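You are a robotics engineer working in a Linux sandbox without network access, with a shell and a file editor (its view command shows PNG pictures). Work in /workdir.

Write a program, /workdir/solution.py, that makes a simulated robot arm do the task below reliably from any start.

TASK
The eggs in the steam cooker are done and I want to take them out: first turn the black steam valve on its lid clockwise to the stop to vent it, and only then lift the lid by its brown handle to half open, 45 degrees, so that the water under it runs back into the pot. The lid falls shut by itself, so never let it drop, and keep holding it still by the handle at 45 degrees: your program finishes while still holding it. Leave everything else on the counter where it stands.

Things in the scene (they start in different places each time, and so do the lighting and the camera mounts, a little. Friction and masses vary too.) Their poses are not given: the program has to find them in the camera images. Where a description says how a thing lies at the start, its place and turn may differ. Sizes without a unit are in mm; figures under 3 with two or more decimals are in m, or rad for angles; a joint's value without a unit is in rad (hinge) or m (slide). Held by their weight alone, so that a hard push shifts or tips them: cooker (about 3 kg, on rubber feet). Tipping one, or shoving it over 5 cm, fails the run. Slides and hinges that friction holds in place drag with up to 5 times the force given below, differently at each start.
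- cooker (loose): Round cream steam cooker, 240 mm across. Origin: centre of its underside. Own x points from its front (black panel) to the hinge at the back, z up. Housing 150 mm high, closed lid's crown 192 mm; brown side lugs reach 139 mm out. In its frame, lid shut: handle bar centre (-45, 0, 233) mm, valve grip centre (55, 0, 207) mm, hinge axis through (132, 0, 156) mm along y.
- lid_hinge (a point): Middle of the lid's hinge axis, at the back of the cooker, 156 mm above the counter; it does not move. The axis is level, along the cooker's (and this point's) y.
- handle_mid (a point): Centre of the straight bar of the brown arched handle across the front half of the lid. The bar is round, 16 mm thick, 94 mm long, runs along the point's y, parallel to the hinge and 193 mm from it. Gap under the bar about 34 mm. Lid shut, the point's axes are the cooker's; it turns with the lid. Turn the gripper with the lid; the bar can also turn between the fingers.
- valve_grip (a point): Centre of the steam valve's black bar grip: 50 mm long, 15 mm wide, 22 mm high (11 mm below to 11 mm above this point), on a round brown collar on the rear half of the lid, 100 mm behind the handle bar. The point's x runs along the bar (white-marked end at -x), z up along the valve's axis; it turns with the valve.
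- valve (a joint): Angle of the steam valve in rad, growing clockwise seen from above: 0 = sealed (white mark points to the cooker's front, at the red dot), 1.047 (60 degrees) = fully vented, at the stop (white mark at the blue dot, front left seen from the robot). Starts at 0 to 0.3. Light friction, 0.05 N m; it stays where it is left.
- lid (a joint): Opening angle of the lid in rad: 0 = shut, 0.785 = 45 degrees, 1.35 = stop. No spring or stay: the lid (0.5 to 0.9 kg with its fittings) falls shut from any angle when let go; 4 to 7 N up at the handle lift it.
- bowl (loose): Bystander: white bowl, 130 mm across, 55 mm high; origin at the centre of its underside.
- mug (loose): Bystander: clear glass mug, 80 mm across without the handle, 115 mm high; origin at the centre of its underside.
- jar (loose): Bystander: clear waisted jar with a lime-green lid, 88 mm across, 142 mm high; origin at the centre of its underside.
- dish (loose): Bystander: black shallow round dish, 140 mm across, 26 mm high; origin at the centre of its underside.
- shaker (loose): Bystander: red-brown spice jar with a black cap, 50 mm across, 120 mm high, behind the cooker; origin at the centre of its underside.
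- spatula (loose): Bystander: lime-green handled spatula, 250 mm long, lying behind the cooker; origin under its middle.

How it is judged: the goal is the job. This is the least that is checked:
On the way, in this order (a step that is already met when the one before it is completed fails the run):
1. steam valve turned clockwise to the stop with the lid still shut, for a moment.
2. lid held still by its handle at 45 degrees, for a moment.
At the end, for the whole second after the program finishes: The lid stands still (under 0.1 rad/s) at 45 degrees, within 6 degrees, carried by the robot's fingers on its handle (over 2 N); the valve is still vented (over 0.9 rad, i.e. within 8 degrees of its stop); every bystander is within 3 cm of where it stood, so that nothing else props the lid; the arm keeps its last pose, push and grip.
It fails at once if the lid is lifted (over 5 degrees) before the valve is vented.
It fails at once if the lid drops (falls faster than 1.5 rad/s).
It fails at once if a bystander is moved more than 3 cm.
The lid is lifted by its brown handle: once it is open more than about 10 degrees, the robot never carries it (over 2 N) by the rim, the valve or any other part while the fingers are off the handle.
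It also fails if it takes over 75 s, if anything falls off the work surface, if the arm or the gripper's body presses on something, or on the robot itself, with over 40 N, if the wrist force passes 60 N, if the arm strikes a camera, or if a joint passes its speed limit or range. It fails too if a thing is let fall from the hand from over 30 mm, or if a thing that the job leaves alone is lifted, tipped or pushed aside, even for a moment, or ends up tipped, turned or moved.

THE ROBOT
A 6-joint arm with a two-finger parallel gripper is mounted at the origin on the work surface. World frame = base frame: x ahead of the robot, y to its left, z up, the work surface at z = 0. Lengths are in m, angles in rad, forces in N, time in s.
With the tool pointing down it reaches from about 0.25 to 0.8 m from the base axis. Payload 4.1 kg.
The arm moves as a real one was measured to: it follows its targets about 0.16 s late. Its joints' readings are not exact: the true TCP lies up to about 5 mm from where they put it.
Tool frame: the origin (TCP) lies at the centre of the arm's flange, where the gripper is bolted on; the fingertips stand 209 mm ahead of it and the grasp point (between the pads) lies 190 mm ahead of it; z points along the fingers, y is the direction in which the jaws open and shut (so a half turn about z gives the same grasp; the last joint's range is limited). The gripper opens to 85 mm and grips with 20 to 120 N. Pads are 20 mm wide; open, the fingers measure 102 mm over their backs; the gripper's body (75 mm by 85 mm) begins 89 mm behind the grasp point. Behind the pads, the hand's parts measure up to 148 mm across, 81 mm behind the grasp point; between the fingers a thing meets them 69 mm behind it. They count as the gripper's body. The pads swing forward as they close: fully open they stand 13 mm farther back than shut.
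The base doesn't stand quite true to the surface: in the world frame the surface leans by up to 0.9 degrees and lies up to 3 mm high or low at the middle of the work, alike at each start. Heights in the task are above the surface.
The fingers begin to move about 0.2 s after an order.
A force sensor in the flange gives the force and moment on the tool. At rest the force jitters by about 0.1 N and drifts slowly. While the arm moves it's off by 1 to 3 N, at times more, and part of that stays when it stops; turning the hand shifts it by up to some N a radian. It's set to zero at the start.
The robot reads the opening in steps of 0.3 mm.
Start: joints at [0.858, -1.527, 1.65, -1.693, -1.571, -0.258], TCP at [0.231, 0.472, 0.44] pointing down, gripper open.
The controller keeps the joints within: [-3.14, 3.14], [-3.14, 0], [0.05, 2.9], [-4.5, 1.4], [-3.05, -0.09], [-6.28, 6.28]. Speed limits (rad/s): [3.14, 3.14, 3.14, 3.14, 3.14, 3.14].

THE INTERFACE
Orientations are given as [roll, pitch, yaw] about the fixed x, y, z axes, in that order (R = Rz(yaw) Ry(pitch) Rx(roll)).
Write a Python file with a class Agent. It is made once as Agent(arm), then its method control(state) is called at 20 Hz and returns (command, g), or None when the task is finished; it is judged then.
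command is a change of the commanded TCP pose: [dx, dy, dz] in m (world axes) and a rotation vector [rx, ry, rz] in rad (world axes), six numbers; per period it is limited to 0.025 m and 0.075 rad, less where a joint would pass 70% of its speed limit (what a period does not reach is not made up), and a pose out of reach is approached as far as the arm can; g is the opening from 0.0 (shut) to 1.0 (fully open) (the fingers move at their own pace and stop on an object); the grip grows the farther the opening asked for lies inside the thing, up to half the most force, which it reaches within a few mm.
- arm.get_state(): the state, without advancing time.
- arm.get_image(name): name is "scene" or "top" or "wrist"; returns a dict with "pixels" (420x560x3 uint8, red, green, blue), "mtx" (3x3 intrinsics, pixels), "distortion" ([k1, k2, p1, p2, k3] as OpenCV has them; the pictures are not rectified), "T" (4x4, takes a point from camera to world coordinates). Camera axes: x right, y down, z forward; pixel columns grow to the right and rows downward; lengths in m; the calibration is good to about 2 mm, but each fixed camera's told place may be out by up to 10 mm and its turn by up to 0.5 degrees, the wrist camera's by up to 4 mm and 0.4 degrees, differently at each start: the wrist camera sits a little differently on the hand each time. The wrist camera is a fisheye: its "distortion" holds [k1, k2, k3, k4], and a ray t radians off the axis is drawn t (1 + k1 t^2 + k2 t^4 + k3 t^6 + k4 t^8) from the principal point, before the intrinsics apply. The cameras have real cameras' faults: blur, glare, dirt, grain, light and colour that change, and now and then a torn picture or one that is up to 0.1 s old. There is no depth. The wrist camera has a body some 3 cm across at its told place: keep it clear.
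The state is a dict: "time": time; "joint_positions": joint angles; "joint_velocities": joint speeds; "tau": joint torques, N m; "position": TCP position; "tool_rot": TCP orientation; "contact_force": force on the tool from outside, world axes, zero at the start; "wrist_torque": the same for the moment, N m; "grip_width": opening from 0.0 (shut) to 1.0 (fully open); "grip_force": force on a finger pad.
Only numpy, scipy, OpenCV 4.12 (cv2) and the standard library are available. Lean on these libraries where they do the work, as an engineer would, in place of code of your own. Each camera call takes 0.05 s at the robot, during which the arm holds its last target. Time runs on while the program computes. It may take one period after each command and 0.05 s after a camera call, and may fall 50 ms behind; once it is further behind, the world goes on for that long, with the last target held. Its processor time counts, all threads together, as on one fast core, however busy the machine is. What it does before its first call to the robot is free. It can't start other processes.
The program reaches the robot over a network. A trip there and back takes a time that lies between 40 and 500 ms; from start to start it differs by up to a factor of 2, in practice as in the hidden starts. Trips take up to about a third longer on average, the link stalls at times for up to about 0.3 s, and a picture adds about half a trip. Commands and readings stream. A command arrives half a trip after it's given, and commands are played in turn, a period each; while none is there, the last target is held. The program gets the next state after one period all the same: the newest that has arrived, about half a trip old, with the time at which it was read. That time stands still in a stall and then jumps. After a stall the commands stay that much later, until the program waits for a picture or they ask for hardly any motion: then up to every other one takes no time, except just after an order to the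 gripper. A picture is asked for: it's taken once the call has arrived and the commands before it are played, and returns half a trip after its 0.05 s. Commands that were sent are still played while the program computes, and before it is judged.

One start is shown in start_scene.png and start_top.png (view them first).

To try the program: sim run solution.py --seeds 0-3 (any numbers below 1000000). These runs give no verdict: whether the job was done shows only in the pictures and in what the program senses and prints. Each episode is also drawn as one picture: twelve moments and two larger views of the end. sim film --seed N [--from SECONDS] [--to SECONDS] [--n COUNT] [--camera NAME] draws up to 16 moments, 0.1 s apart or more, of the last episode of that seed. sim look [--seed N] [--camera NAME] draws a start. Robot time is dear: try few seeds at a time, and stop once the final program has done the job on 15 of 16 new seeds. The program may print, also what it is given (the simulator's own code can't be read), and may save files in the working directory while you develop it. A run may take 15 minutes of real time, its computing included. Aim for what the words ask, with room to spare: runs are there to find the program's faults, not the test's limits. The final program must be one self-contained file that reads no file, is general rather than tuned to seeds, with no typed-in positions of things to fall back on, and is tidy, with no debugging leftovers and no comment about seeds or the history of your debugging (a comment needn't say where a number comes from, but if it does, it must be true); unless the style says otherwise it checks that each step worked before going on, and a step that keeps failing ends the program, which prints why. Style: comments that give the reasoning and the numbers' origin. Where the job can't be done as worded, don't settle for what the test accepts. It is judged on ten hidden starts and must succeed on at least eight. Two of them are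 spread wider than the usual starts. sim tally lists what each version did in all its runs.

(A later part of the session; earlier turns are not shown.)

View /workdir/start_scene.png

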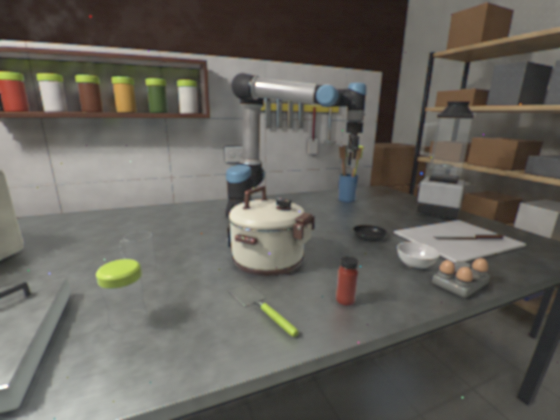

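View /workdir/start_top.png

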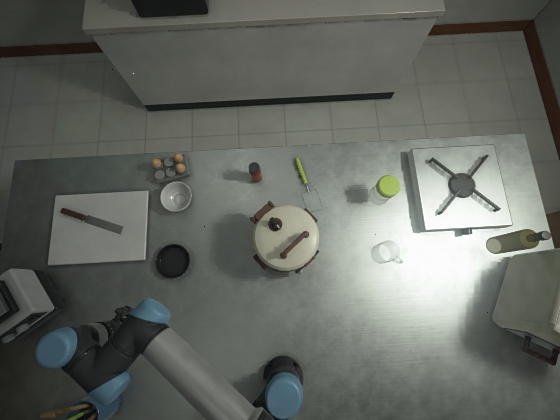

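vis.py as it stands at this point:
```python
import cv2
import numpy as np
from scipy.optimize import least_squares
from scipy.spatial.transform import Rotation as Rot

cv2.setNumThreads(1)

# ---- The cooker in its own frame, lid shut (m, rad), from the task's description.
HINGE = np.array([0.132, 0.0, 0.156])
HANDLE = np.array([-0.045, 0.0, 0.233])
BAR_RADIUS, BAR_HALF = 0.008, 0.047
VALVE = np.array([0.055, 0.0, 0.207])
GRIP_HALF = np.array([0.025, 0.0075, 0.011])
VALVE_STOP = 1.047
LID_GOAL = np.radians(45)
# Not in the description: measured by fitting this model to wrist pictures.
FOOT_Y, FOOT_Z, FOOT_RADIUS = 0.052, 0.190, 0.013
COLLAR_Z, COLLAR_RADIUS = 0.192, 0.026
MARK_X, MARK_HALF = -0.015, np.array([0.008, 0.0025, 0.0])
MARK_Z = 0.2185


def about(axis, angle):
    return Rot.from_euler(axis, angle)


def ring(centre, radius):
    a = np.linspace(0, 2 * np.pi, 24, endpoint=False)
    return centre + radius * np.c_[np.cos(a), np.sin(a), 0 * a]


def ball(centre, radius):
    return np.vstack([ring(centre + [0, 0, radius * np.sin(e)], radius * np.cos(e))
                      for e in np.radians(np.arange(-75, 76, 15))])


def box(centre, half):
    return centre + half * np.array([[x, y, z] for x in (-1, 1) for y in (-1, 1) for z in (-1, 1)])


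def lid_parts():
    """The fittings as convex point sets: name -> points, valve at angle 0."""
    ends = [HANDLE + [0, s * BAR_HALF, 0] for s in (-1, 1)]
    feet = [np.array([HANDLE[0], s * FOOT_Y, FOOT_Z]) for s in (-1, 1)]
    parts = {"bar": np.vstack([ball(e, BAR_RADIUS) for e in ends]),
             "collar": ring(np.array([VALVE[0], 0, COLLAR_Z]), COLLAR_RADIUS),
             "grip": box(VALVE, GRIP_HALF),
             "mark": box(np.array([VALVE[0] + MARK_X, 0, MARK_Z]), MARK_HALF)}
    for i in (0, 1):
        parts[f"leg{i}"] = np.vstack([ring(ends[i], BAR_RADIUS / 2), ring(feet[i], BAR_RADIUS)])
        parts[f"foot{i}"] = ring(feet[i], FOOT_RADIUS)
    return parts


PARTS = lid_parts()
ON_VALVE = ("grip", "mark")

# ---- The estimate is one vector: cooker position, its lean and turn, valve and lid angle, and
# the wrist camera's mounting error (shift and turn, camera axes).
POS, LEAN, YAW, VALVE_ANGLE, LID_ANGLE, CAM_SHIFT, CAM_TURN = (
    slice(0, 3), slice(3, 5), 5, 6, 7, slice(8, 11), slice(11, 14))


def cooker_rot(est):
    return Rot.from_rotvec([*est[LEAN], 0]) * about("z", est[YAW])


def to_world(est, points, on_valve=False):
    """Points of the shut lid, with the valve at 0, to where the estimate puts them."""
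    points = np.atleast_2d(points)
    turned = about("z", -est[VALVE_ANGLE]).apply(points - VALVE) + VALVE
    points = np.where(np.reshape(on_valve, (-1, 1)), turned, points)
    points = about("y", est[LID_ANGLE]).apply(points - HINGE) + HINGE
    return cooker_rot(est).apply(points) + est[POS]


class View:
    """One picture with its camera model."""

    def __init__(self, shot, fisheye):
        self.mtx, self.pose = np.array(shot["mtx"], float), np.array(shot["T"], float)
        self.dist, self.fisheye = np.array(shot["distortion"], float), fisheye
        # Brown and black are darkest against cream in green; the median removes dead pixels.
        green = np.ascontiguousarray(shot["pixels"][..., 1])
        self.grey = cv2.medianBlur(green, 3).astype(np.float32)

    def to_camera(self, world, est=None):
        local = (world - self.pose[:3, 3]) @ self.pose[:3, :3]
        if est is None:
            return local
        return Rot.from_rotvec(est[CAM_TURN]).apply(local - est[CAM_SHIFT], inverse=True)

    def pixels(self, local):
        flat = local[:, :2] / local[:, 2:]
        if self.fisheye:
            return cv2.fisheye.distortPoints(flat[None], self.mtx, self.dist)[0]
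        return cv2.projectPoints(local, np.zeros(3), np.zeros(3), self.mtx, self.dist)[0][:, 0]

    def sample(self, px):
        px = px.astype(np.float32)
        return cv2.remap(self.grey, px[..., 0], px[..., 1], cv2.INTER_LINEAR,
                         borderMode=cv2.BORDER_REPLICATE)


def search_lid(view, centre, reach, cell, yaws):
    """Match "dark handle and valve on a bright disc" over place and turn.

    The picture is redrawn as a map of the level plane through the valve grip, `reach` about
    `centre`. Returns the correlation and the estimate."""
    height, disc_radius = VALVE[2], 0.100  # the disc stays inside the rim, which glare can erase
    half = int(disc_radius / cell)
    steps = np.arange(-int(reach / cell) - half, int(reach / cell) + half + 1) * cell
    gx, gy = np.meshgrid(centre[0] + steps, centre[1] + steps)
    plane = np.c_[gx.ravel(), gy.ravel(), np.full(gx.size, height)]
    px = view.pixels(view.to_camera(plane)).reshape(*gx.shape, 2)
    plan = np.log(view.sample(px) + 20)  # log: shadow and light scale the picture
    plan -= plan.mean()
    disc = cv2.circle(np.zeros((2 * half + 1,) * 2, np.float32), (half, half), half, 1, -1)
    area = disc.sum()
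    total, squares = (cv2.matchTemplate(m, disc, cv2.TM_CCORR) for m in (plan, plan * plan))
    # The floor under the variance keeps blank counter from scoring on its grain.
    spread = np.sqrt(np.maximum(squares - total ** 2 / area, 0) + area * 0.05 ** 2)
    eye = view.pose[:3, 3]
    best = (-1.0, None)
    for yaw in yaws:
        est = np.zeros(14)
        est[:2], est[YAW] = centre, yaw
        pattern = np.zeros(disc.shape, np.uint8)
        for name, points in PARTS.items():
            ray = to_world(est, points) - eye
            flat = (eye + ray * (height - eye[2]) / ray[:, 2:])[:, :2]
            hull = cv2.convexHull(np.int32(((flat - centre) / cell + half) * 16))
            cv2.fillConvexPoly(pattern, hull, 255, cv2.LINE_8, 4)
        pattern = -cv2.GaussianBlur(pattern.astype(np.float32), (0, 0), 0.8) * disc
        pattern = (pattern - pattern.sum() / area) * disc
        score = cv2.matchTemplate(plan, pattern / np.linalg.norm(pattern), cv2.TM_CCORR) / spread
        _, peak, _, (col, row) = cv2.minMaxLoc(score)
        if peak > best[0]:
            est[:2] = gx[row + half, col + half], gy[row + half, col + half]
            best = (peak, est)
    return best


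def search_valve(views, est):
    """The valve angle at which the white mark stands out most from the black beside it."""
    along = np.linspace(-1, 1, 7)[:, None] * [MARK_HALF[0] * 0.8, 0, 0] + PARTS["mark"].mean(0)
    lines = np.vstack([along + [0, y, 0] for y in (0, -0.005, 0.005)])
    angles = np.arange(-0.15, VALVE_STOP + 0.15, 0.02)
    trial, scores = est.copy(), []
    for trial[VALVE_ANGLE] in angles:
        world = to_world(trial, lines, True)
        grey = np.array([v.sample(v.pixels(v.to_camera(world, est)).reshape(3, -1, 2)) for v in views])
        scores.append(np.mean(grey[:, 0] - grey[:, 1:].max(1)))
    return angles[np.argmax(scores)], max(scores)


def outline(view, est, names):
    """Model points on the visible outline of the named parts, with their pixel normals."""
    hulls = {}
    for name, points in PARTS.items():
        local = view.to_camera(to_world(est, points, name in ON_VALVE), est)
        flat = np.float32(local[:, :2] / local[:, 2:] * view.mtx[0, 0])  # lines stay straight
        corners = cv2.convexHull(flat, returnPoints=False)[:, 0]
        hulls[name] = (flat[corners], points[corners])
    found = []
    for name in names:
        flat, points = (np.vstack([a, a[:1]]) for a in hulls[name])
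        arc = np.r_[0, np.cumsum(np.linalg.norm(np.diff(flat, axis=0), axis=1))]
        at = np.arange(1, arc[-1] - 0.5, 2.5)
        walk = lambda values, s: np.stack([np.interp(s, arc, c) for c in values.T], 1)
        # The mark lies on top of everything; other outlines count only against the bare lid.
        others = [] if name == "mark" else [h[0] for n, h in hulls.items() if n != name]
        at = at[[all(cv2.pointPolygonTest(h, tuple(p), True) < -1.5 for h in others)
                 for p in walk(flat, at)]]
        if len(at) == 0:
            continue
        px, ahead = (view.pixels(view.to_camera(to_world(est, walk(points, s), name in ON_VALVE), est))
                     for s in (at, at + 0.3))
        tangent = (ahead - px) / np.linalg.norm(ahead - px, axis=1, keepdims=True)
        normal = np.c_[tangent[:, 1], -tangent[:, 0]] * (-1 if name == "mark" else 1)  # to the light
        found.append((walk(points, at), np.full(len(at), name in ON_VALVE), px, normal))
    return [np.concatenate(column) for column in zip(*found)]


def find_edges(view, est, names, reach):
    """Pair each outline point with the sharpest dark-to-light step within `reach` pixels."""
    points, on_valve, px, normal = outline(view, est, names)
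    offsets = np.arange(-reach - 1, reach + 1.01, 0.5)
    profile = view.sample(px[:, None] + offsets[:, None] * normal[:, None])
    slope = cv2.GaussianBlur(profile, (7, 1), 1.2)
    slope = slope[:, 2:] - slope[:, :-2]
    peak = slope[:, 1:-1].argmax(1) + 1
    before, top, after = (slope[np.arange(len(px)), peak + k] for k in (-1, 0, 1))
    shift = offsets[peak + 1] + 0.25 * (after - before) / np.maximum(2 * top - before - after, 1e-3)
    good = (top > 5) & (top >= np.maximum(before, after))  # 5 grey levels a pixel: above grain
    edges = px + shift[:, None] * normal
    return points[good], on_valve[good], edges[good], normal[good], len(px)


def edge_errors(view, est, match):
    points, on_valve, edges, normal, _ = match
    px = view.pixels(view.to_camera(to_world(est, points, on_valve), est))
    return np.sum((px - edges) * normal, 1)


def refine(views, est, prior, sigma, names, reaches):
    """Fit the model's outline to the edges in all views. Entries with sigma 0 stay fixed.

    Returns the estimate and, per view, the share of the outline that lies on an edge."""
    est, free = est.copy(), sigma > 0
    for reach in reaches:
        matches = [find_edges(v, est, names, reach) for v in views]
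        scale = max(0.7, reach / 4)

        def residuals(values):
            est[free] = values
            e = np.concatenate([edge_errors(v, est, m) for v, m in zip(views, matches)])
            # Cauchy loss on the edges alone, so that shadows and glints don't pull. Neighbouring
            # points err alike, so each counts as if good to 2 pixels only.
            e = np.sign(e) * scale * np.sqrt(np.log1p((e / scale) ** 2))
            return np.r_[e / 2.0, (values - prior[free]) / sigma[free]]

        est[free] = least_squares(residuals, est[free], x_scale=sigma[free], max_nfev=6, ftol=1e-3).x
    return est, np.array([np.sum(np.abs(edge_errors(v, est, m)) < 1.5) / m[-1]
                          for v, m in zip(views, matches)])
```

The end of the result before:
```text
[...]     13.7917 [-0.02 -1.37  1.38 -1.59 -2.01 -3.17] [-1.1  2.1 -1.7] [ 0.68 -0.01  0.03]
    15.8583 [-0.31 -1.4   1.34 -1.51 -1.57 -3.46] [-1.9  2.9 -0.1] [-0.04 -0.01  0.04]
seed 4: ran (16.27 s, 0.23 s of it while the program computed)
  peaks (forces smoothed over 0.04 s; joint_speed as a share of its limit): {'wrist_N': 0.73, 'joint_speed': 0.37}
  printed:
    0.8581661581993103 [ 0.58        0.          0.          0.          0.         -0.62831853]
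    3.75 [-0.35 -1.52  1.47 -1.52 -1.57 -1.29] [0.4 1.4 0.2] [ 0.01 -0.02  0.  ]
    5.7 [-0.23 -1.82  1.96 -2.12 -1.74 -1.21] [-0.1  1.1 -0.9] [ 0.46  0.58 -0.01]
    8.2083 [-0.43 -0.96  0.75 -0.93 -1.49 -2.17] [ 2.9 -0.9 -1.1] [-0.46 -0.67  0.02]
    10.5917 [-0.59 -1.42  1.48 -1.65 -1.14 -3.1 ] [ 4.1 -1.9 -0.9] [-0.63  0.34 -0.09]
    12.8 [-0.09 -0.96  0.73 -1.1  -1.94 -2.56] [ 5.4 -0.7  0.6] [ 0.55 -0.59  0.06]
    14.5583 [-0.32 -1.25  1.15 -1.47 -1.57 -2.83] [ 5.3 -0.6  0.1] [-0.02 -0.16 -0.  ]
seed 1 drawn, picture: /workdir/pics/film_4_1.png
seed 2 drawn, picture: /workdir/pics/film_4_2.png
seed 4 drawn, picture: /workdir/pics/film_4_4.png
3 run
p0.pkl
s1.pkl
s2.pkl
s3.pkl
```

```bash
cd /workdir; cat > t2.py <<'E'
import pickle,time,vis as V,dbg,numpy as np,cv2
from scipy.optimize import least_squares
np.set_printoptions(precision=4,suppress=True,linewidth=150)
eps=[]
sig=np.array([.02,.02,.004,.008,.008,.1,1,0]+[.0025]*3+[.004]*3)
for f in ('s1','s2','s3'):
    im,log=pickle.load(open(f'data/{f}.pkl','rb'))
    s,e=V.search_lid(V.View(im[0],False),np.array([.52,0]),.3,.004,np.radians(np.arange(-180,180,6)))
    sh=im[1:];vs=[V.View(d,True) for d in sh]
    s,e=V.search_lid(vs[0],e[:2],.04,.002,e[5]+np.radians(np.arange(-20,21,2)));print(s,e[:6])
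    pr=e.copy();sg=sig.copy();sg[6]=0
    e,q=V.refine(vs,e,pr,sg,['bar','collar'],[12,6,3]);print(e,q)
    e[6],c=V.search_valve(vs,e);print(e[6],c);pr[6]=e[6]
    e,q=V.refine(vs,e,pr,sig,['bar','collar','mark','grip'],[3,2]);print(e,q)
    eps.append([sh,vs,e,pr])
names=['bar','collar','mark','grip','foot0','foot1']
# shape: per-part adjustments in mm
keys=['barL','barR','colZ','colR','colX','mX','mL','mW','mZ','fY','fZ','fR','gL','gW','gZ']
def adj(n,p,d):
    d=dict(zip(keys,d*1e-3));c=(V.PARTS[n].max(0)+V.PARTS[n].min(0))/2;h=np.ptp(V.PARTS[n],axis=0)/2;r=p-c
    if n=='bar': return c+r*[1+d['barR']/h[0],1+d['barL']/h[1],1+d['barR']/h[0]]
    if n=='collar': return c+r*(1+d['colR']/h[0])+[d['colX'],0,d['colZ']]
    if n=='mark': return c+r*[1+d['mL']/h[0],1+d['mW']/h[1],1]+[d['mX'],0,d['mZ']]
    if n=='grip': return c+r*[1+d['gL']/h[0],1+d['gW']/h[1],1]+[0,0,d['gZ']]
    return c+r*(1+d['fR']/h[0])+[0,np.sign(c[1])*d['fY'],d['fZ']]
for it in range(3):
    M=[[[V.find_edges(v,ep[2],[n],4 if it==0 else 2) for n in names] for v in ep[1]] for ep in eps]
    def res(x):
        out=[x[:15]/10]
        for k,ep in enumerate(eps):
            e=x[15+14*k:29+14*k]; out.append((e-ep[3])/np.where(sig>0,sig,1e-5))
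            for v,ms in zip(ep[1],M[k]):
                m=[np.concatenate([adj(n,m[0],x[:15]) for n,m in zip(names,ms)])]+[np.concatenate([m[j] for m in ms]) for j in (1,2,3)]+[0]
                r=V.edge_errors(v,e,m); out.append(np.sign(r)*.7*np.sqrt(np.log1p((r/.7)**2))/2)
        return np.concatenate(out)
    r=least_squares(res,np.r_[np.zeros(15),np.concatenate([ep[2] for ep in eps])],x_scale='jac',max_nfev=8)
    for n in names: V.PARTS[n]=adj(n,V.PARTS[n],r.x[:15])
    for k,ep in enumerate(eps): ep[2]=r.x[15+14*k:29+14*k]
    print(r.cost)
for n in names: print(n,(V.PARTS[n].max(0)+V.PARTS[n].min(0))/2,np.ptp(V.PARTS[n],axis=0)/2)
for ep in eps: print(ep[2])
o=[np.hstack([dbg.draw(V,d,v,ep[2],2,250) for d,v in list(zip(*ep[:2]))[1:5]]) for ep in eps]
cv2.imwrite('m.png',np.vstack(o))
cv2.imwrite('m2.png',np.vstack([np.hstack([ep[0][i]['pixels'][...,::-1] for i in (0,3,5)]) for ep in eps]))
E
python3 t2.py
```

View /workdir/m.png

View /workdir/m2.png

```text
0.7683008909225464 [0.514 0.1   0.    0.    0.    0.   ]
[ 0.5148  0.102  -0.0016 -0.0064  0.0044 -0.0121  0.      0.      0.0022 -0.001  -0.0007  0.002   0.0024 -0.0004] [0.9556 0.9521 0.9323 0.9337 0.9375 0.9438]
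0.18999999999999986 91.42357
[ 0.5144  0.1019 -0.0016 -0.0073  0.0058 -0.0117  0.157   0.      0.0021 -0.001  -0.0009  0.0018  0.0026 -0.0003] [0.9128 0.8957 0.8966 0.8612 0.8599 0.912 ]
0.8640115857124329 [ 0.584   0.002   0.      0.      0.     -0.5934]
[ 0.5834  0.001  -0.0004 -0.0059  0.002  -0.5717  0.      0.      0.0002  0.002  -0.0038  0.0009  0.     -0.    ] [0.9451 0.9175 0.9385 0.9119 0.9212 0.9497]
0.18999999999999986 83.272415
[ 0.5832  0.001  -0.0004 -0.0062  0.0029 -0.5711  0.1575  0.      0.0001  0.002  -0.004   0.0009  0.0003  0.0001] [0.9132 0.8979 0.8766 0.8431 0.8592 0.9159]
0.8948143124580383 [ 0.496 -0.026  0.     0.     0.     0.   ]
[ 0.4936 -0.0225  0.0001 -0.0075  0.0043  0.0044  0.      0.     -0.0014 -0.0016 -0.0022  0.0022 -0.0003 -0.0009] [0.9286 0.9333 0.8906 0.9308 0.9581 0.9617]
0.029999999999999916 84.07333
[ 0.4932 -0.0226 -0.     -0.0081  0.0061  0.0049  0.0611  0.     -0.0014 -0.0017 -0.0024  0.002  -0.0001 -0.0007] [0.9005 0.9153 0.8468 0.8495 0.907  0.9259]
84.23928033643895
67.72393874654946
68.96079051649143
bar [-0.045  0.     0.233] [0.0077 0.0547 0.0074]
collar [0.0554 0.     0.1903] [0.0255 0.0255 0.    ]
mark [0.0388 0.     0.2193] [0.0068 0.002  0.    ]
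grip [0.055  0.     0.2056] [0.0242 0.0069 0.011 ]
foot0 [-0.045 -0.054  0.189] [0.0128 0.0128 0.    ]
foot1 [-0.045  0.054  0.189] [0.0128 0.0128 0.    ]
[ 0.5158  0.101  -0.001  -0.0117  0.0004 -0.0113  0.1539 -0.      0.0021 -0.0013  0.0001  0.0015  0.0022  0.    ]
[ 0.584  -0.0004  0.0006 -0.0122 -0.0003 -0.5698  0.1532 -0.      0.0002  0.002  -0.0032  0.0016 -0.0003  0.    ]
[ 0.4946 -0.0235  0.0007 -0.012   0.0007  0.006   0.066   0.     -0.0011 -0.0021 -0.0014  0.0015 -0.0014 -0.0014]
```

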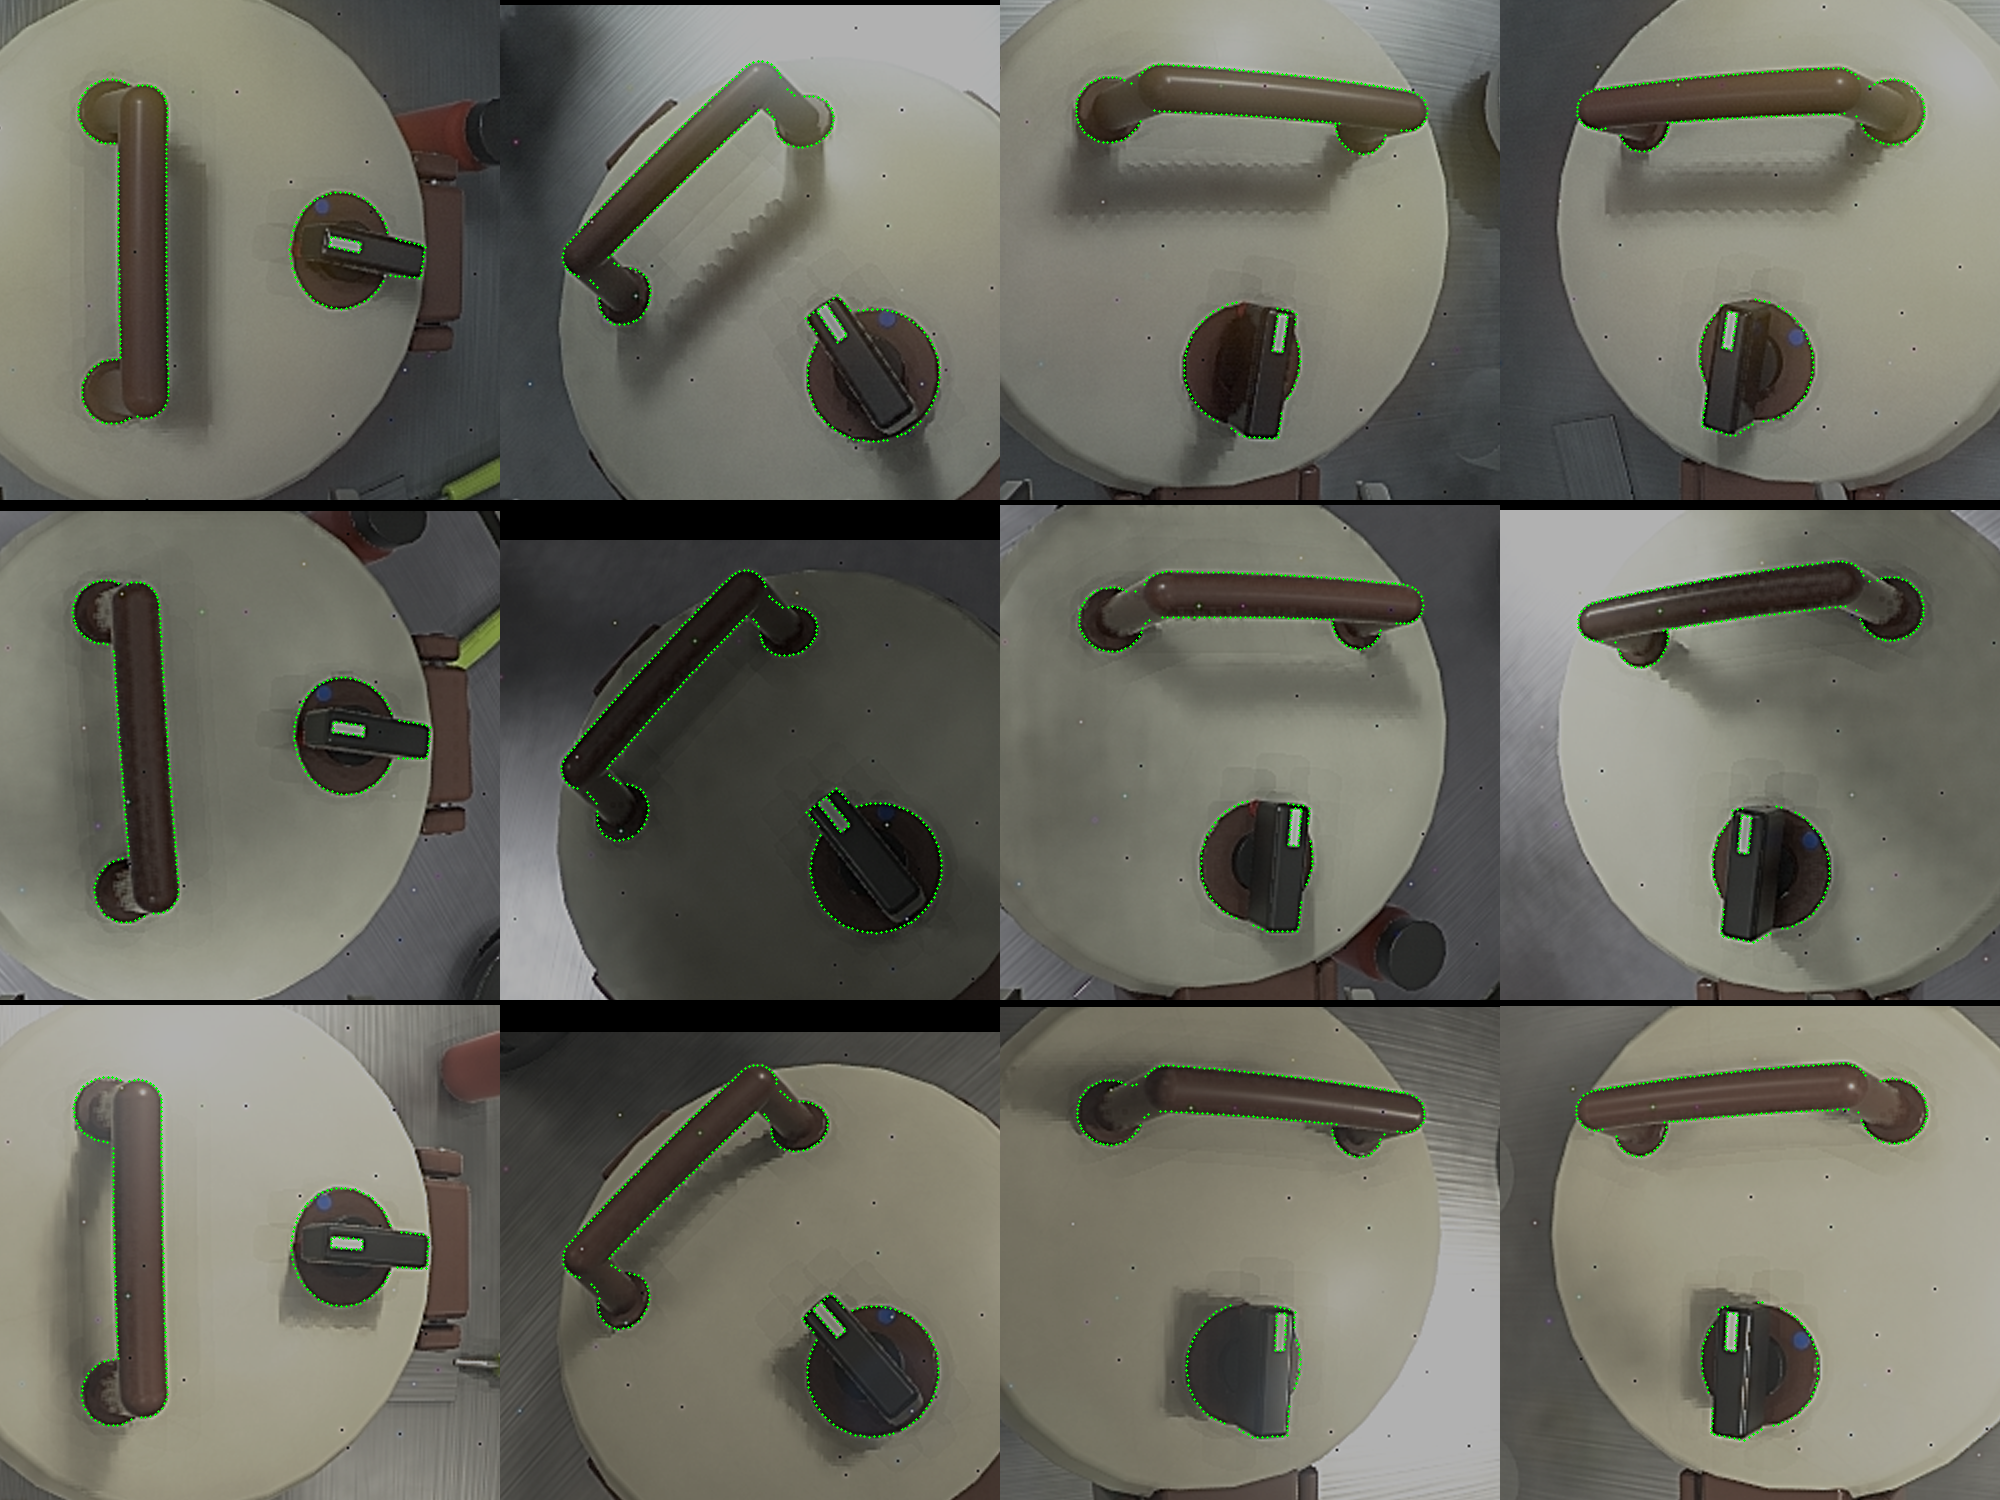

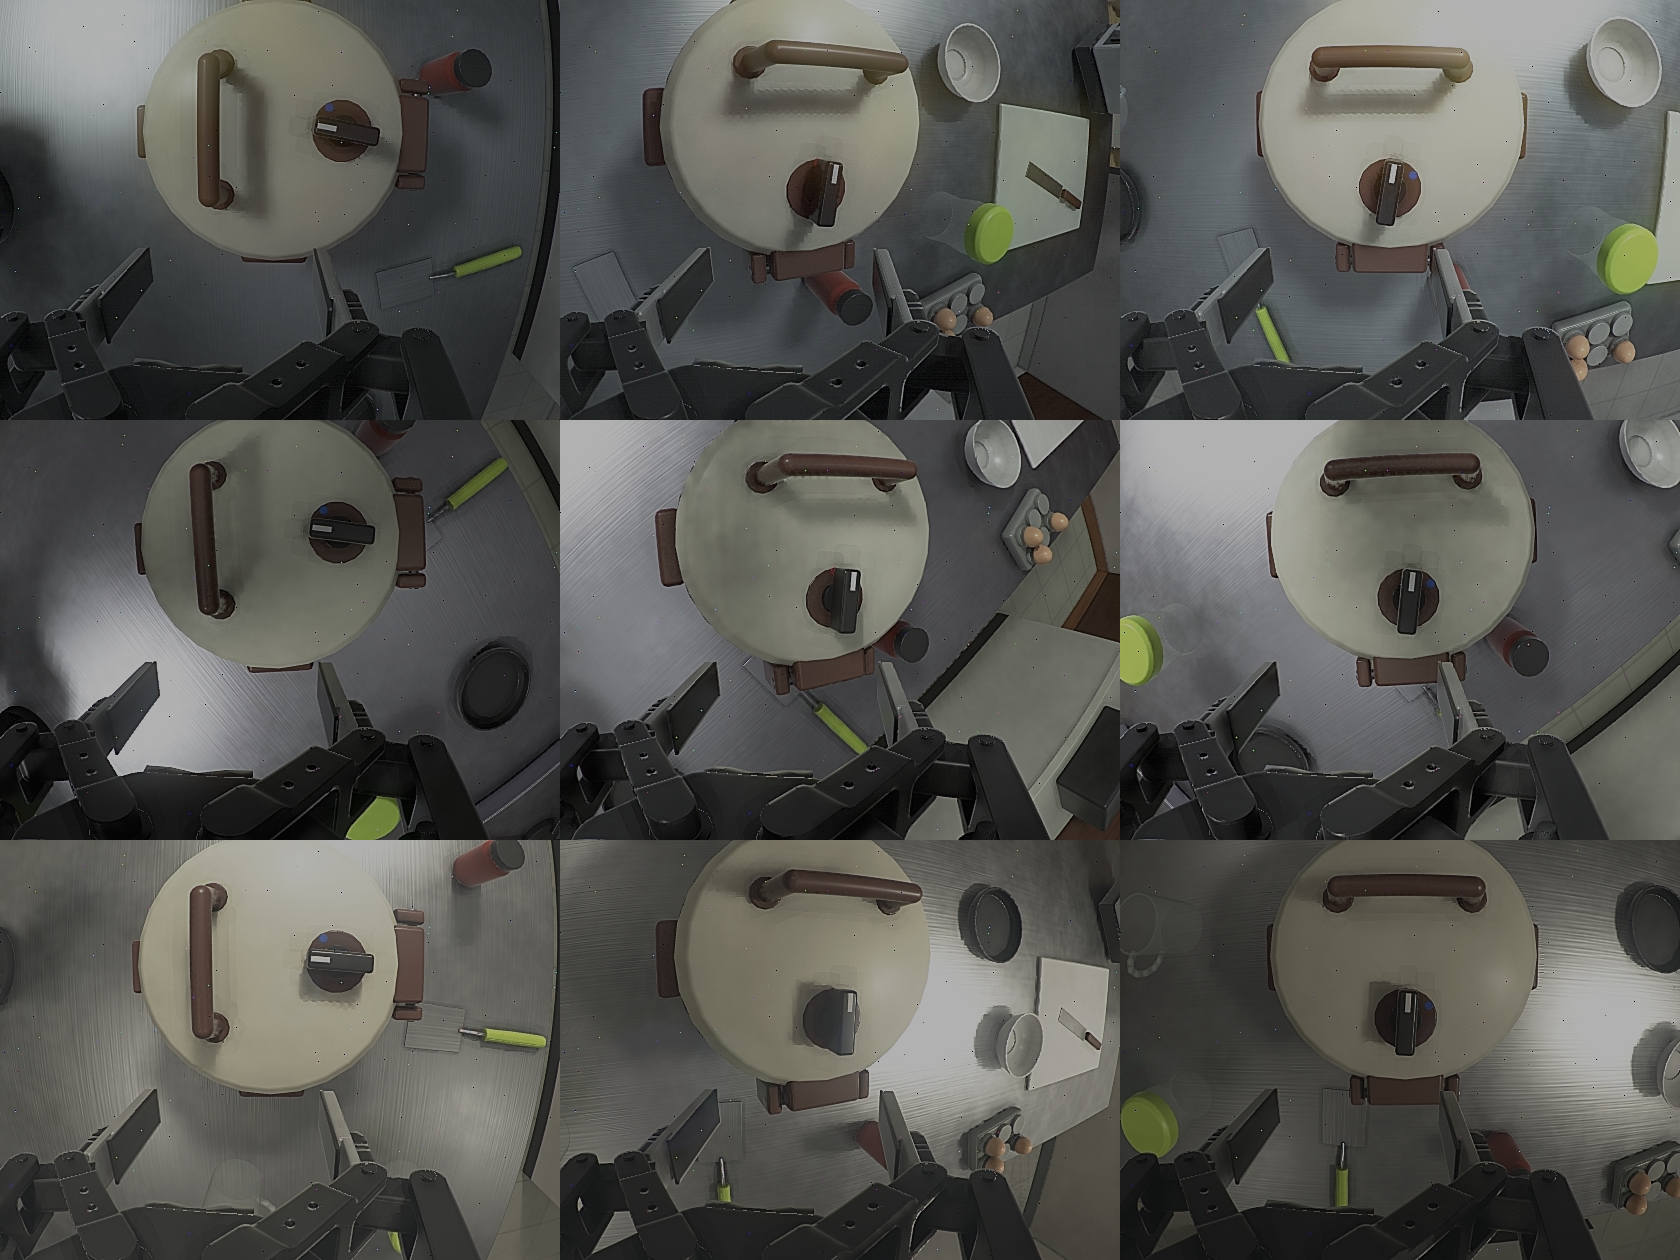

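```bash
cd /workdir; python3 - <<'E'
s=open('vis.py').read()
s=s.replace("0.052, 0.190, 0.013","0.054, 0.189, 0.0128").replace("0.192, 0.026","0.1903, 0.0255").replace("-0.015, np.array([0.008, 0.0025, 0.0])","-0.0162, np.array([0.0068, 0.002, 0.0])").replace("0.2185","0.2193")
s=s.replace('''"grip": box(VALVE, GRIP_HALF),''','''"grip": box(VALVE, GRIP_HALF - GRIP_ROUNDING),''').replace("MARK_Z = 0.2193","MARK_Z = 0.2193\nGRIP_ROUNDING = 0.0007  # the grip's rounded edges draw its outline in by this much")
open('vis.py','w').write(s)
import pickle,numpy as np
im,log=pickle.load(open('data/s2.pkl','rb'))
def fk(q):
    T=np.diag([-1.,-1,1,1])
    for t,d,a,al in zip(q,[.1625,0,0,.1333,.0997,.0996],[0,-.425,-.3922,0,0,0],[np.pi/2,0,0,np.pi/2,-np.pi/2,0]):
        c,s,ca,sa=np.cos(t),np.sin(t),np.cos(al),np.sin(al)
        T=T@np.array([[c,-s*ca,s*sa,a*c],[s,c*ca,-c*sa,a*s],[0,sa,ca,d],[0,0,0,1]])
    return T
for st in log[::50]: print(fk(st['joint_positions'])[:3,3]-st['position'])
E
cat > agent.py <<'E'


# ---- The robot.
PERIOD = 0.05
FULL_OPENING = 0.085
GRASP_POINT = np.array([0.0, 0.0, 0.190])  # tool frame
TIP_BEYOND_GRASP = 0.019
FITTINGS = ["bar", "collar", "foot0", "foot1", "grip", "mark"]


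class Failure(Exception):
    """A step did not work and cannot be made to."""


def hand_rot(est, yaw, tilt=0.0):
    """Fingers down on the cooker, tool x at `yaw` from its x, flange leaning `tilt` to its back."""
    return cooker_rot(est) * about("y", tilt) * about("z", yaw) * about("x", np.pi)


def arm_stretch(grasp, rot):
    """Distance from shoulder to first wrist joint, of 0.817 m when the elbow is straight.

    The lengths are a UR5e's; they reproduce this arm's TCP from its joint readings."""
    along = rot.apply([0, 0, 1])
    wrist = grasp - along * (GRASP_POINT[2] + 0.0996)
    heading = np.arctan2(wrist[1], wrist[0]) - np.arcsin(0.1333 / np.hypot(*wrist[:2]))
    side = np.array([-np.sin(heading), np.cos(heading), 0])
    link = np.cross(side, along)
    return np.linalg.norm(wrist - 0.1333 * side + 0.0997 * link / np.linalg.norm(link) - [0, 0, 0.1625])


def ease(seconds):
    """Progress from 0 to 1, a value per period, starting and ending at rest."""
    u = np.linspace(0, 1, max(2, int(seconds / PERIOD)) + 1)[1:]
    return u * u * (3 - 2 * u)


class Agent:
    """The job is written as a generator that yields one command per control period."""

    def __init__(self, arm):
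        self.arm = arm
        self.job = self.run()
        self.opening = FULL_OPENING
        self.rests = []  # (tool rotation, force reading) wherever the free hand stood still

    def control(self, state):
        self.state = state
        try:
            return next(self.job, None)
        except Failure as why:
            print(f"Stopped at {state['time']:.1f} s: {why}")
            return None

    def run(self):
        # The commanded pose is kept here, as the grasp point and the tool's rotation.
        self.point, self.rot = self.measured_pose()
        yield from self.locate_cooker()
        yield from self.vent()
        yield from self.grasp_handle()
        yield from self.lift()

    # ---- Motion and force.

    def measured_pose(self):
        rot = Rot.from_euler("xyz", self.state["tool_rot"])
        return self.state["position"] + rot.apply(GRASP_POINT), rot

    def command(self, point, rot):
        shift = point - rot.apply(GRASP_POINT) - (self.point - self.rot.apply(GRASP_POINT))
        turn = (rot * self.rot.inv()).as_rotvec()
        self.point, self.rot = point, rot
        return np.r_[shift, turn], float(np.clip(self.opening / FULL_OPENING, 0, 1))

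    def wait(self, seconds):
        for _ in range(round(seconds / PERIOD)):
            yield self.command(self.point, self.rot)

    def settle(self):
        """Wait until the delayed readings show the arm at its target."""
        for _ in range(60):
            yield from self.wait(PERIOD)
            point, rot = self.measured_pose()
            if np.linalg.norm(point - self.point) < 3e-4 and (rot * self.rot.inv()).magnitude() < 1e-3:
                return
        # Part of a command was cut off (reach or joint speed): carry on from where the arm is.
        self.point, self.rot = self.measured_pose()

    def move(self, point, rot, speed=0.25, settle=True, guard=None):
        """Straight line at a mean `speed`; stops early and returns False if `guard` trips."""
        start, start_rot = self.point, self.rot
        turn = (rot * start_rot.inv()).as_rotvec()
        # Peaks are 1.5 times the means, which keeps them under the limits per period.
        seconds = 0.4 + max(np.linalg.norm(point - start) / speed, np.linalg.norm(turn) / 0.9)
        for u in ease(seconds):
            if guard and guard():
                return False
            yield self.command(start + u * (point - start), Rot.from_rotvec(u * turn) * start_rot)
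        if settle:
            yield from self.settle()
        return not (guard and guard())

    def tare(self):
        """Zero the force here, with the hand free.

        The sensor's offset has a part that turns with the hand (about 8 N was seen); it is
        fitted to the readings at all earlier rests, so that it can be taken out later."""
        readings = []
        for _ in range(4):
            yield from self.wait(PERIOD)
            readings.append(self.state["contact_force"])
        self.rests.append((self.rot.as_matrix(), np.mean(readings, 0)))
        design = np.vstack([np.c_[r, np.eye(3)] for r, _ in self.rests])
        self.turning_bias = np.linalg.lstsq(design, np.concatenate([f for _, f in self.rests]))[0][:3]
        self.zero = np.mean(readings, 0) - self.rot.apply(self.turning_bias)

    def force(self):
        return self.state["contact_force"] - self.zero - self.measured_pose()[1].apply(self.turning_bias)

    def width(self):
        return self.state["grip_width"] * FULL_OPENING

    def open_to(self, opening):
        self.opening = opening
        for _ in range(60):
            yield from self.wait(PERIOD)
            if self.width() > opening - 0.002:
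                return
        raise Failure("the fingers do not open")

    def close_on(self, thickness, squeeze):
        """Close gently on a part of known thickness. Returns whether it is between the pads."""
        near = thickness + 0.008
        for u in ease(1.2):
            self.opening = near + u * (thickness - squeeze - near)
            yield from self.wait(PERIOD)
        held = 0
        for _ in range(40):
            yield from self.wait(PERIOD)
            gripping = self.state["grip_force"] > 8 and abs(self.width() - thickness) < 0.004
            held = held + 1 if gripping else 0
            if held >= 6:
                return True
        return False

    # ---- Finding the cooker.

    def wrist_view(self):
        return View(self.arm.get_image("wrist"), fisheye=True)

    def look(self, rot):
        """Put the wrist camera over the fittings, with the hand turned to `rot`."""
        # Sighted parallel to the fingers from 0.27 m, handle and valve show above the fingertips
        # in the picture, and the tips stay some 3 cm or more above the handle.
        target = to_world(self.est, (HANDLE + VALVE) / 2)[0]
        yield from self.move(target + rot.apply(GRASP_POINT - self.camera - [0, 0, 0.27]), rot)
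        yield from self.wait(0.1)  # a picture can be this old
        self.rests.append((self.rot.as_matrix(), self.state["contact_force"]))
        return self.wrist_view()

    def locate_cooker(self):
        shot = self.arm.get_image("wrist")
        self.camera = self.rot.inv().apply(np.array(shot["T"])[:3, 3] - self.state["position"])
        for _ in range(3):
            # The search covers the arm's working area ahead of the base, at every turn.
            score, self.est = search_lid(View(self.arm.get_image("top"), fisheye=False),
                                         np.array([0.53, 0.0]), 0.32, 0.004,
                                         np.radians(np.arange(-180, 180, 6)))
            if score > 0.55:  # the lid scores 0.8 to 0.9
                break
            yield from self.wait(0.2)
        else:
            raise Failure("no cooker lid in the top camera's picture")

        for _ in range(3):
            view = yield from self.look(hand_rot(self.est, np.pi / 2))
            score, est = search_lid(view, self.est[:2], 0.04, 0.002,
                                    self.est[YAW] + np.radians(np.arange(-20, 21, 2)))
            if score > 0.45:
                break
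        else:
            raise Failure("the wrist camera does not see the lid where the top camera put it")
        self.est, views = est, [view]

        # Turning the hand tells the camera's sideways mounting error from the cooker's place;
        # leaning it does the same for height. It leans to the base and to both sides, never
        # outwards, where the arm would run out of reach.
        heading = about("z", np.arctan2(est[1], est[0]))
        for yaw, lean in ((90, (0, -25)), (135, (25, 0)), (180, (-22, -8)), (180, (0, 0))):
            leaning = Rot.from_rotvec(heading.apply(np.radians([*lean, 0])))
            views.append((yield from self.look(leaning * hand_rot(est, np.radians(yaw)))))

        # Spreads: the coarse search's error; the stated height, lean and mounting errors.
        prior = est.copy()
        sigma = np.array([0.02, 0.02, 0.005, 0.015, 0.015, 0.1, 0, 0] + [0.003] * 3 + [0.004] * 3)
        est, seen = refine(views, est, prior, sigma, ["bar", "collar"], [12, 6, 3])
        views = [v for v, share in zip(views, seen) if share > 0.6]  # drops torn pictures
        if len(views) < 3:
            raise Failure(f"the lid's model does not fit the wrist pictures (shares {seen.round(2)})")
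        est[VALVE_ANGLE], contrast = search_valve(views, est)
        prior[VALVE_ANGLE], sigma[VALVE_ANGLE] = est[VALVE_ANGLE], 0.1
        self.est, seen = refine(views, est, prior, sigma, FITTINGS, [3, 2])
        print(f"Cooker at {self.est[POS].round(4)}, turned {np.degrees(self.est[YAW]):.1f} deg, "
              f"valve at {np.degrees(self.est[VALVE_ANGLE]):.1f} deg; outline seen {seen.round(2)}")

    def look_again(self, rot):
        """Measure the cooker's place and the valve's angle anew, with the camera now calibrated."""
        sigma = np.zeros(14)
        for _ in range(3):
            view = yield from self.look(rot)
            sigma[[0, 1, YAW, VALVE_ANGLE]] = 0.01, 0.01, 0.05, 0
            est, _ = refine([view], self.est, self.est, sigma, ["bar", "foot0", "foot1"], [10, 4])
            est[VALVE_ANGLE], contrast = search_valve([view], est)
            sigma[VALVE_ANGLE] = 0.1
            est, seen = refine([view], est, est, sigma, FITTINGS, [3, 2])
            if seen[0] > 0.6 and contrast > 15:
                print(f"Valve at {np.degrees(est[VALVE_ANGLE]):.1f} deg, cooker shifted "
                      f"{1000 * np.linalg.norm(est[POS] - self.est[POS]):.1f} mm, turned "
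                      f"{np.degrees(est[YAW] - self.est[YAW]):.1f} deg", seen, contrast)
                self.est = est
                return
            rot = about("z", 0.3) * rot  # moves the camera out of a reflection
        raise Failure("the lid and the valve's mark cannot be made out")

    # ---- The valve.

    def reach_and_grip(self, point, rot, thickness, squeeze):
        """Come in along the fingers and grip. On a miss, backs out again and returns False."""
        ready = point - rot.apply([0, 0, 0.05])
        self.opening = thickness + 0.022
        yield from self.move(ready, rot)
        yield from self.tare()
        clear = yield from self.move(point, rot, 0.04, guard=lambda: np.linalg.norm(self.force()) > 10)
        if clear:
            yield from self.tare()
            if (yield from self.close_on(thickness, squeeze)):
                return True
        yield from self.open_to(thickness + 0.022)
        yield from self.move(ready, rot, 0.1)
        return False

    def vent(self):
        for _ in range(3):
            # Fingertips 5 mm above the grip's underside: 17 mm of pad on it, 10 mm over the collar.
            point = to_world(self.est, VALVE + [0, 0, 0.005 - GRIP_HALF[2] + TIP_BEYOND_GRASP])[0]
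            angle = self.est[VALVE_ANGLE]
            if (yield from self.reach_and_grip(point, hand_rot(self.est, np.pi - angle),
                                               2 * GRIP_HALF[1], 0.002)):
                yield from self.turn_valve(angle)
                yield from self.open_to(0.04)
                yield from self.move(self.point + [0, 0, 0.05], self.rot, 0.12, settle=False)
            yield from self.look_again(hand_rot(self.est, np.pi / 2))
            if self.est[VALVE_ANGLE] > VALVE_STOP - np.radians(3):
                return
        raise Failure("the valve does not get to its stop, so the lid stays shut")

    def turn_valve(self, angle):
        point = self.point
        yield from self.move(point, hand_rot(self.est, np.pi - VALVE_STOP + 0.07), guard=None)
        yield from self.move(point, hand_rot(self.est, np.pi - VALVE_STOP - 0.0))
        yield from self.wait(0.3)
        yield from self.move(point, hand_rot(self.est, np.pi - VALVE_STOP - 0.02))
        yield from self.wait(0.3)
        yield from self.move(point, hand_rot(self.est, np.pi - VALVE_STOP - 0.04))
        yield from self.wait(0.3)

    # ---- The lid.

    def handle_at(self, angle):
        est = self.est.copy()
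        est[LID_ANGLE] = angle
        return to_world(est, HANDLE)[0]

    def grasp_handle(self):
        # The hand turns 45 degrees with the lid, at best from -22.5 to 22.5. For a far cooker it
        # starts leaning more to the front, so that the elbow is still bent at the end.
        for self.tilt in np.radians(np.arange(-22.5, -46, -2.5)):
            end = hand_rot(self.est, np.pi / 2, self.tilt + LID_GOAL)
            if arm_stretch(self.handle_at(LID_GOAL), end) < 0.77:
                break
        for _ in range(3):
            rot = hand_rot(self.est, np.pi / 2, self.tilt)
            if (yield from self.reach_and_grip(self.handle_at(0), rot, 2 * BAR_RADIUS, 0.006)):
                return
            yield from self.look_again(hand_rot(self.est, np.pi / 2))
        raise Failure("the fingers do not get hold of the handle")

    def lift(self):
        for angle in LID_GOAL * ease(6.0):
            yield self.command(self.handle_at(angle), hand_rot(self.est, np.pi / 2, self.tilt + angle))
        yield from self.settle()
        yield from self.wait(1)
E
cat > wrap.py <<'E'

import pickle as _pk, os as _os
_Base=Agent
class _Arm:
    def __init__(s,a): s.a=a; s.im=[]
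    def get_state(s): return s.a.get_state()
    def get_image(s,n):
        d=s.a.get_image(n); s.im.append(dict(d,name=n,st=s.a.get_state())); return d
class Agent(_Base):
    def __init__(s,arm):
        super().__init__(_Arm(arm)); s.log=[]
    def control(s,st):
        r=super().control(st)
        g=s.job; ph=[]
        while g is not None and g.gi_frame is not None: ph.append(g.__name__); g=g.gi_yieldfrom
        s.log.append(dict(st,ph='/'.join(ph[1:]),cp=s.point,cr=s.rot.as_rotvec(),op=s.opening,f=s.force() if hasattr(s,'zero') else np.zeros(3),est=getattr(s,'est',None)))
        if r is None:
            s.arm.get_image('wrist'); s.arm.get_image('scene')
            n='data/r%03d.pkl'%_os.getpid() if 0 else 'data/r_%d.pkl'%int(1e4*s.est[0]+1e8*abs(round(s.est[1],4))); print(n)
            _pk.dump((s.arm.im,s.log),open(n,'wb'))
        return r
E
cat > wig.py <<'E'
_B2=Agent
class Agent(_B2):
    def lift(s):
        yield from super().lift()
        p=s.point; rad=p-to_world(s.est,HINGE)[0]; rad/=np.linalg.norm(rad); ax=cooker_rot(s.est).apply([0,1,0])
        for d in (rad,0*rad,-rad,0*rad,ax,-ax,0*ax):
            yield from s.move(p+d*.001,s.rot); yield from s.wait(.4)
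E
cat vis.py agent.py wrap.py wig.py > dev.py; sim run dev.py --seeds 4
cat > show.py <<'E'
import pickle,sys,numpy as np,vis as V
from scipy.spatial.transform import Rotation as Rot
np.set_printoptions(precision=1,suppress=True,linewidth=200,sign=' ',floatmode='fixed')
im,log=pickle.load(open(sys.argv[1],'rb'));k=int(sys.argv[2]);pat=sys.argv[3] if len(sys.argv)>3 else ''
import re
for s in log[::k]:
    if s['ph'].startswith('locate') or not re.search(pat,s['ph']): continue
    e=s['est'];C=V.cooker_rot(e);R=Rot.from_euler('xyz',s['tool_rot']);p=s['position']+R.apply([0,0,.19]);l=C.inv().apply(p-e[:3])
    f=C.inv().apply(s['f']);h=l-V.HINGE;a=np.arctan2(h[2],-h[0]);rad=np.array([-np.cos(a),0,np.sin(a)]);tan=np.array([np.sin(a),0,np.cos(a)])
    x=(C.inv()*R).apply([1,0,0])
    print('%5.2f %-42s'%(s['time'],s['ph'][:42]),l*1e3,'v%6.1f lid%5.1f r%6.1f'%(180-np.degrees(np.arctan2(x[1],x[0]))%360,np.degrees(a)-23.51,1e3*np.hypot(h[0],h[2])),'f',f,'rad%5.1f tan%5.1f'%(f@rad,f@tan),'Mz%6.2f'%s['wrist_torque'][2],'op%4.1f w%4.1f gf%4.1f'%(s['op']*1e3,s['grip_width']*85,s['grip_force']))
E
```

```text
[ 4.63179807e-04 -5.34559869e-04 -9.84054633e-05]
[-2.60002336e-04 -6.57577419e-04 -6.90636026e-05]
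[-0.00038061 -0.00055823 -0.00026004]
[-2.39105665e-04 -7.03752893e-04  4.35835655e-05]
[-3.17900535e-04 -6.37525829e-04 -6.81632908e-05]
seed 4: ran (61.82 s, 0.38 s of it while the program computed)
  peaks (forces smoothed over 0.04 s; joint_speed as a share of its limit): {'wrist_N': 5.39, 'joint_speed': 0.36}
  printed:
    Cooker at [ 0.5852 -0.0014  0.    ], turned -32.7 deg, valve at 9.1 deg; outline seen [0.98 0.98 0.99 0.98 0.98]
    Valve at 60.1 deg, cooker shifted 0.1 mm, turned -0.0 deg [1.] 80.58594
    Valve at 60.2 deg, cooker shifted 0.0 mm, turned 0.0 deg [1.] 66.42885
    Valve at 60.2 deg, cooker shifted 0.0 mm, turned -0.0 deg [1.] 70.56376
    Valve at 60.3 deg, cooker shifted 0.0 mm, turned 0.0 deg [1.] 96.348915
    Stopped at 59.5 s: the fingers do not get hold of the handle
    data/r_145851.pkl
seed 4 drawn, picture: /workdir/pics/film_5_4.png
1 run
```

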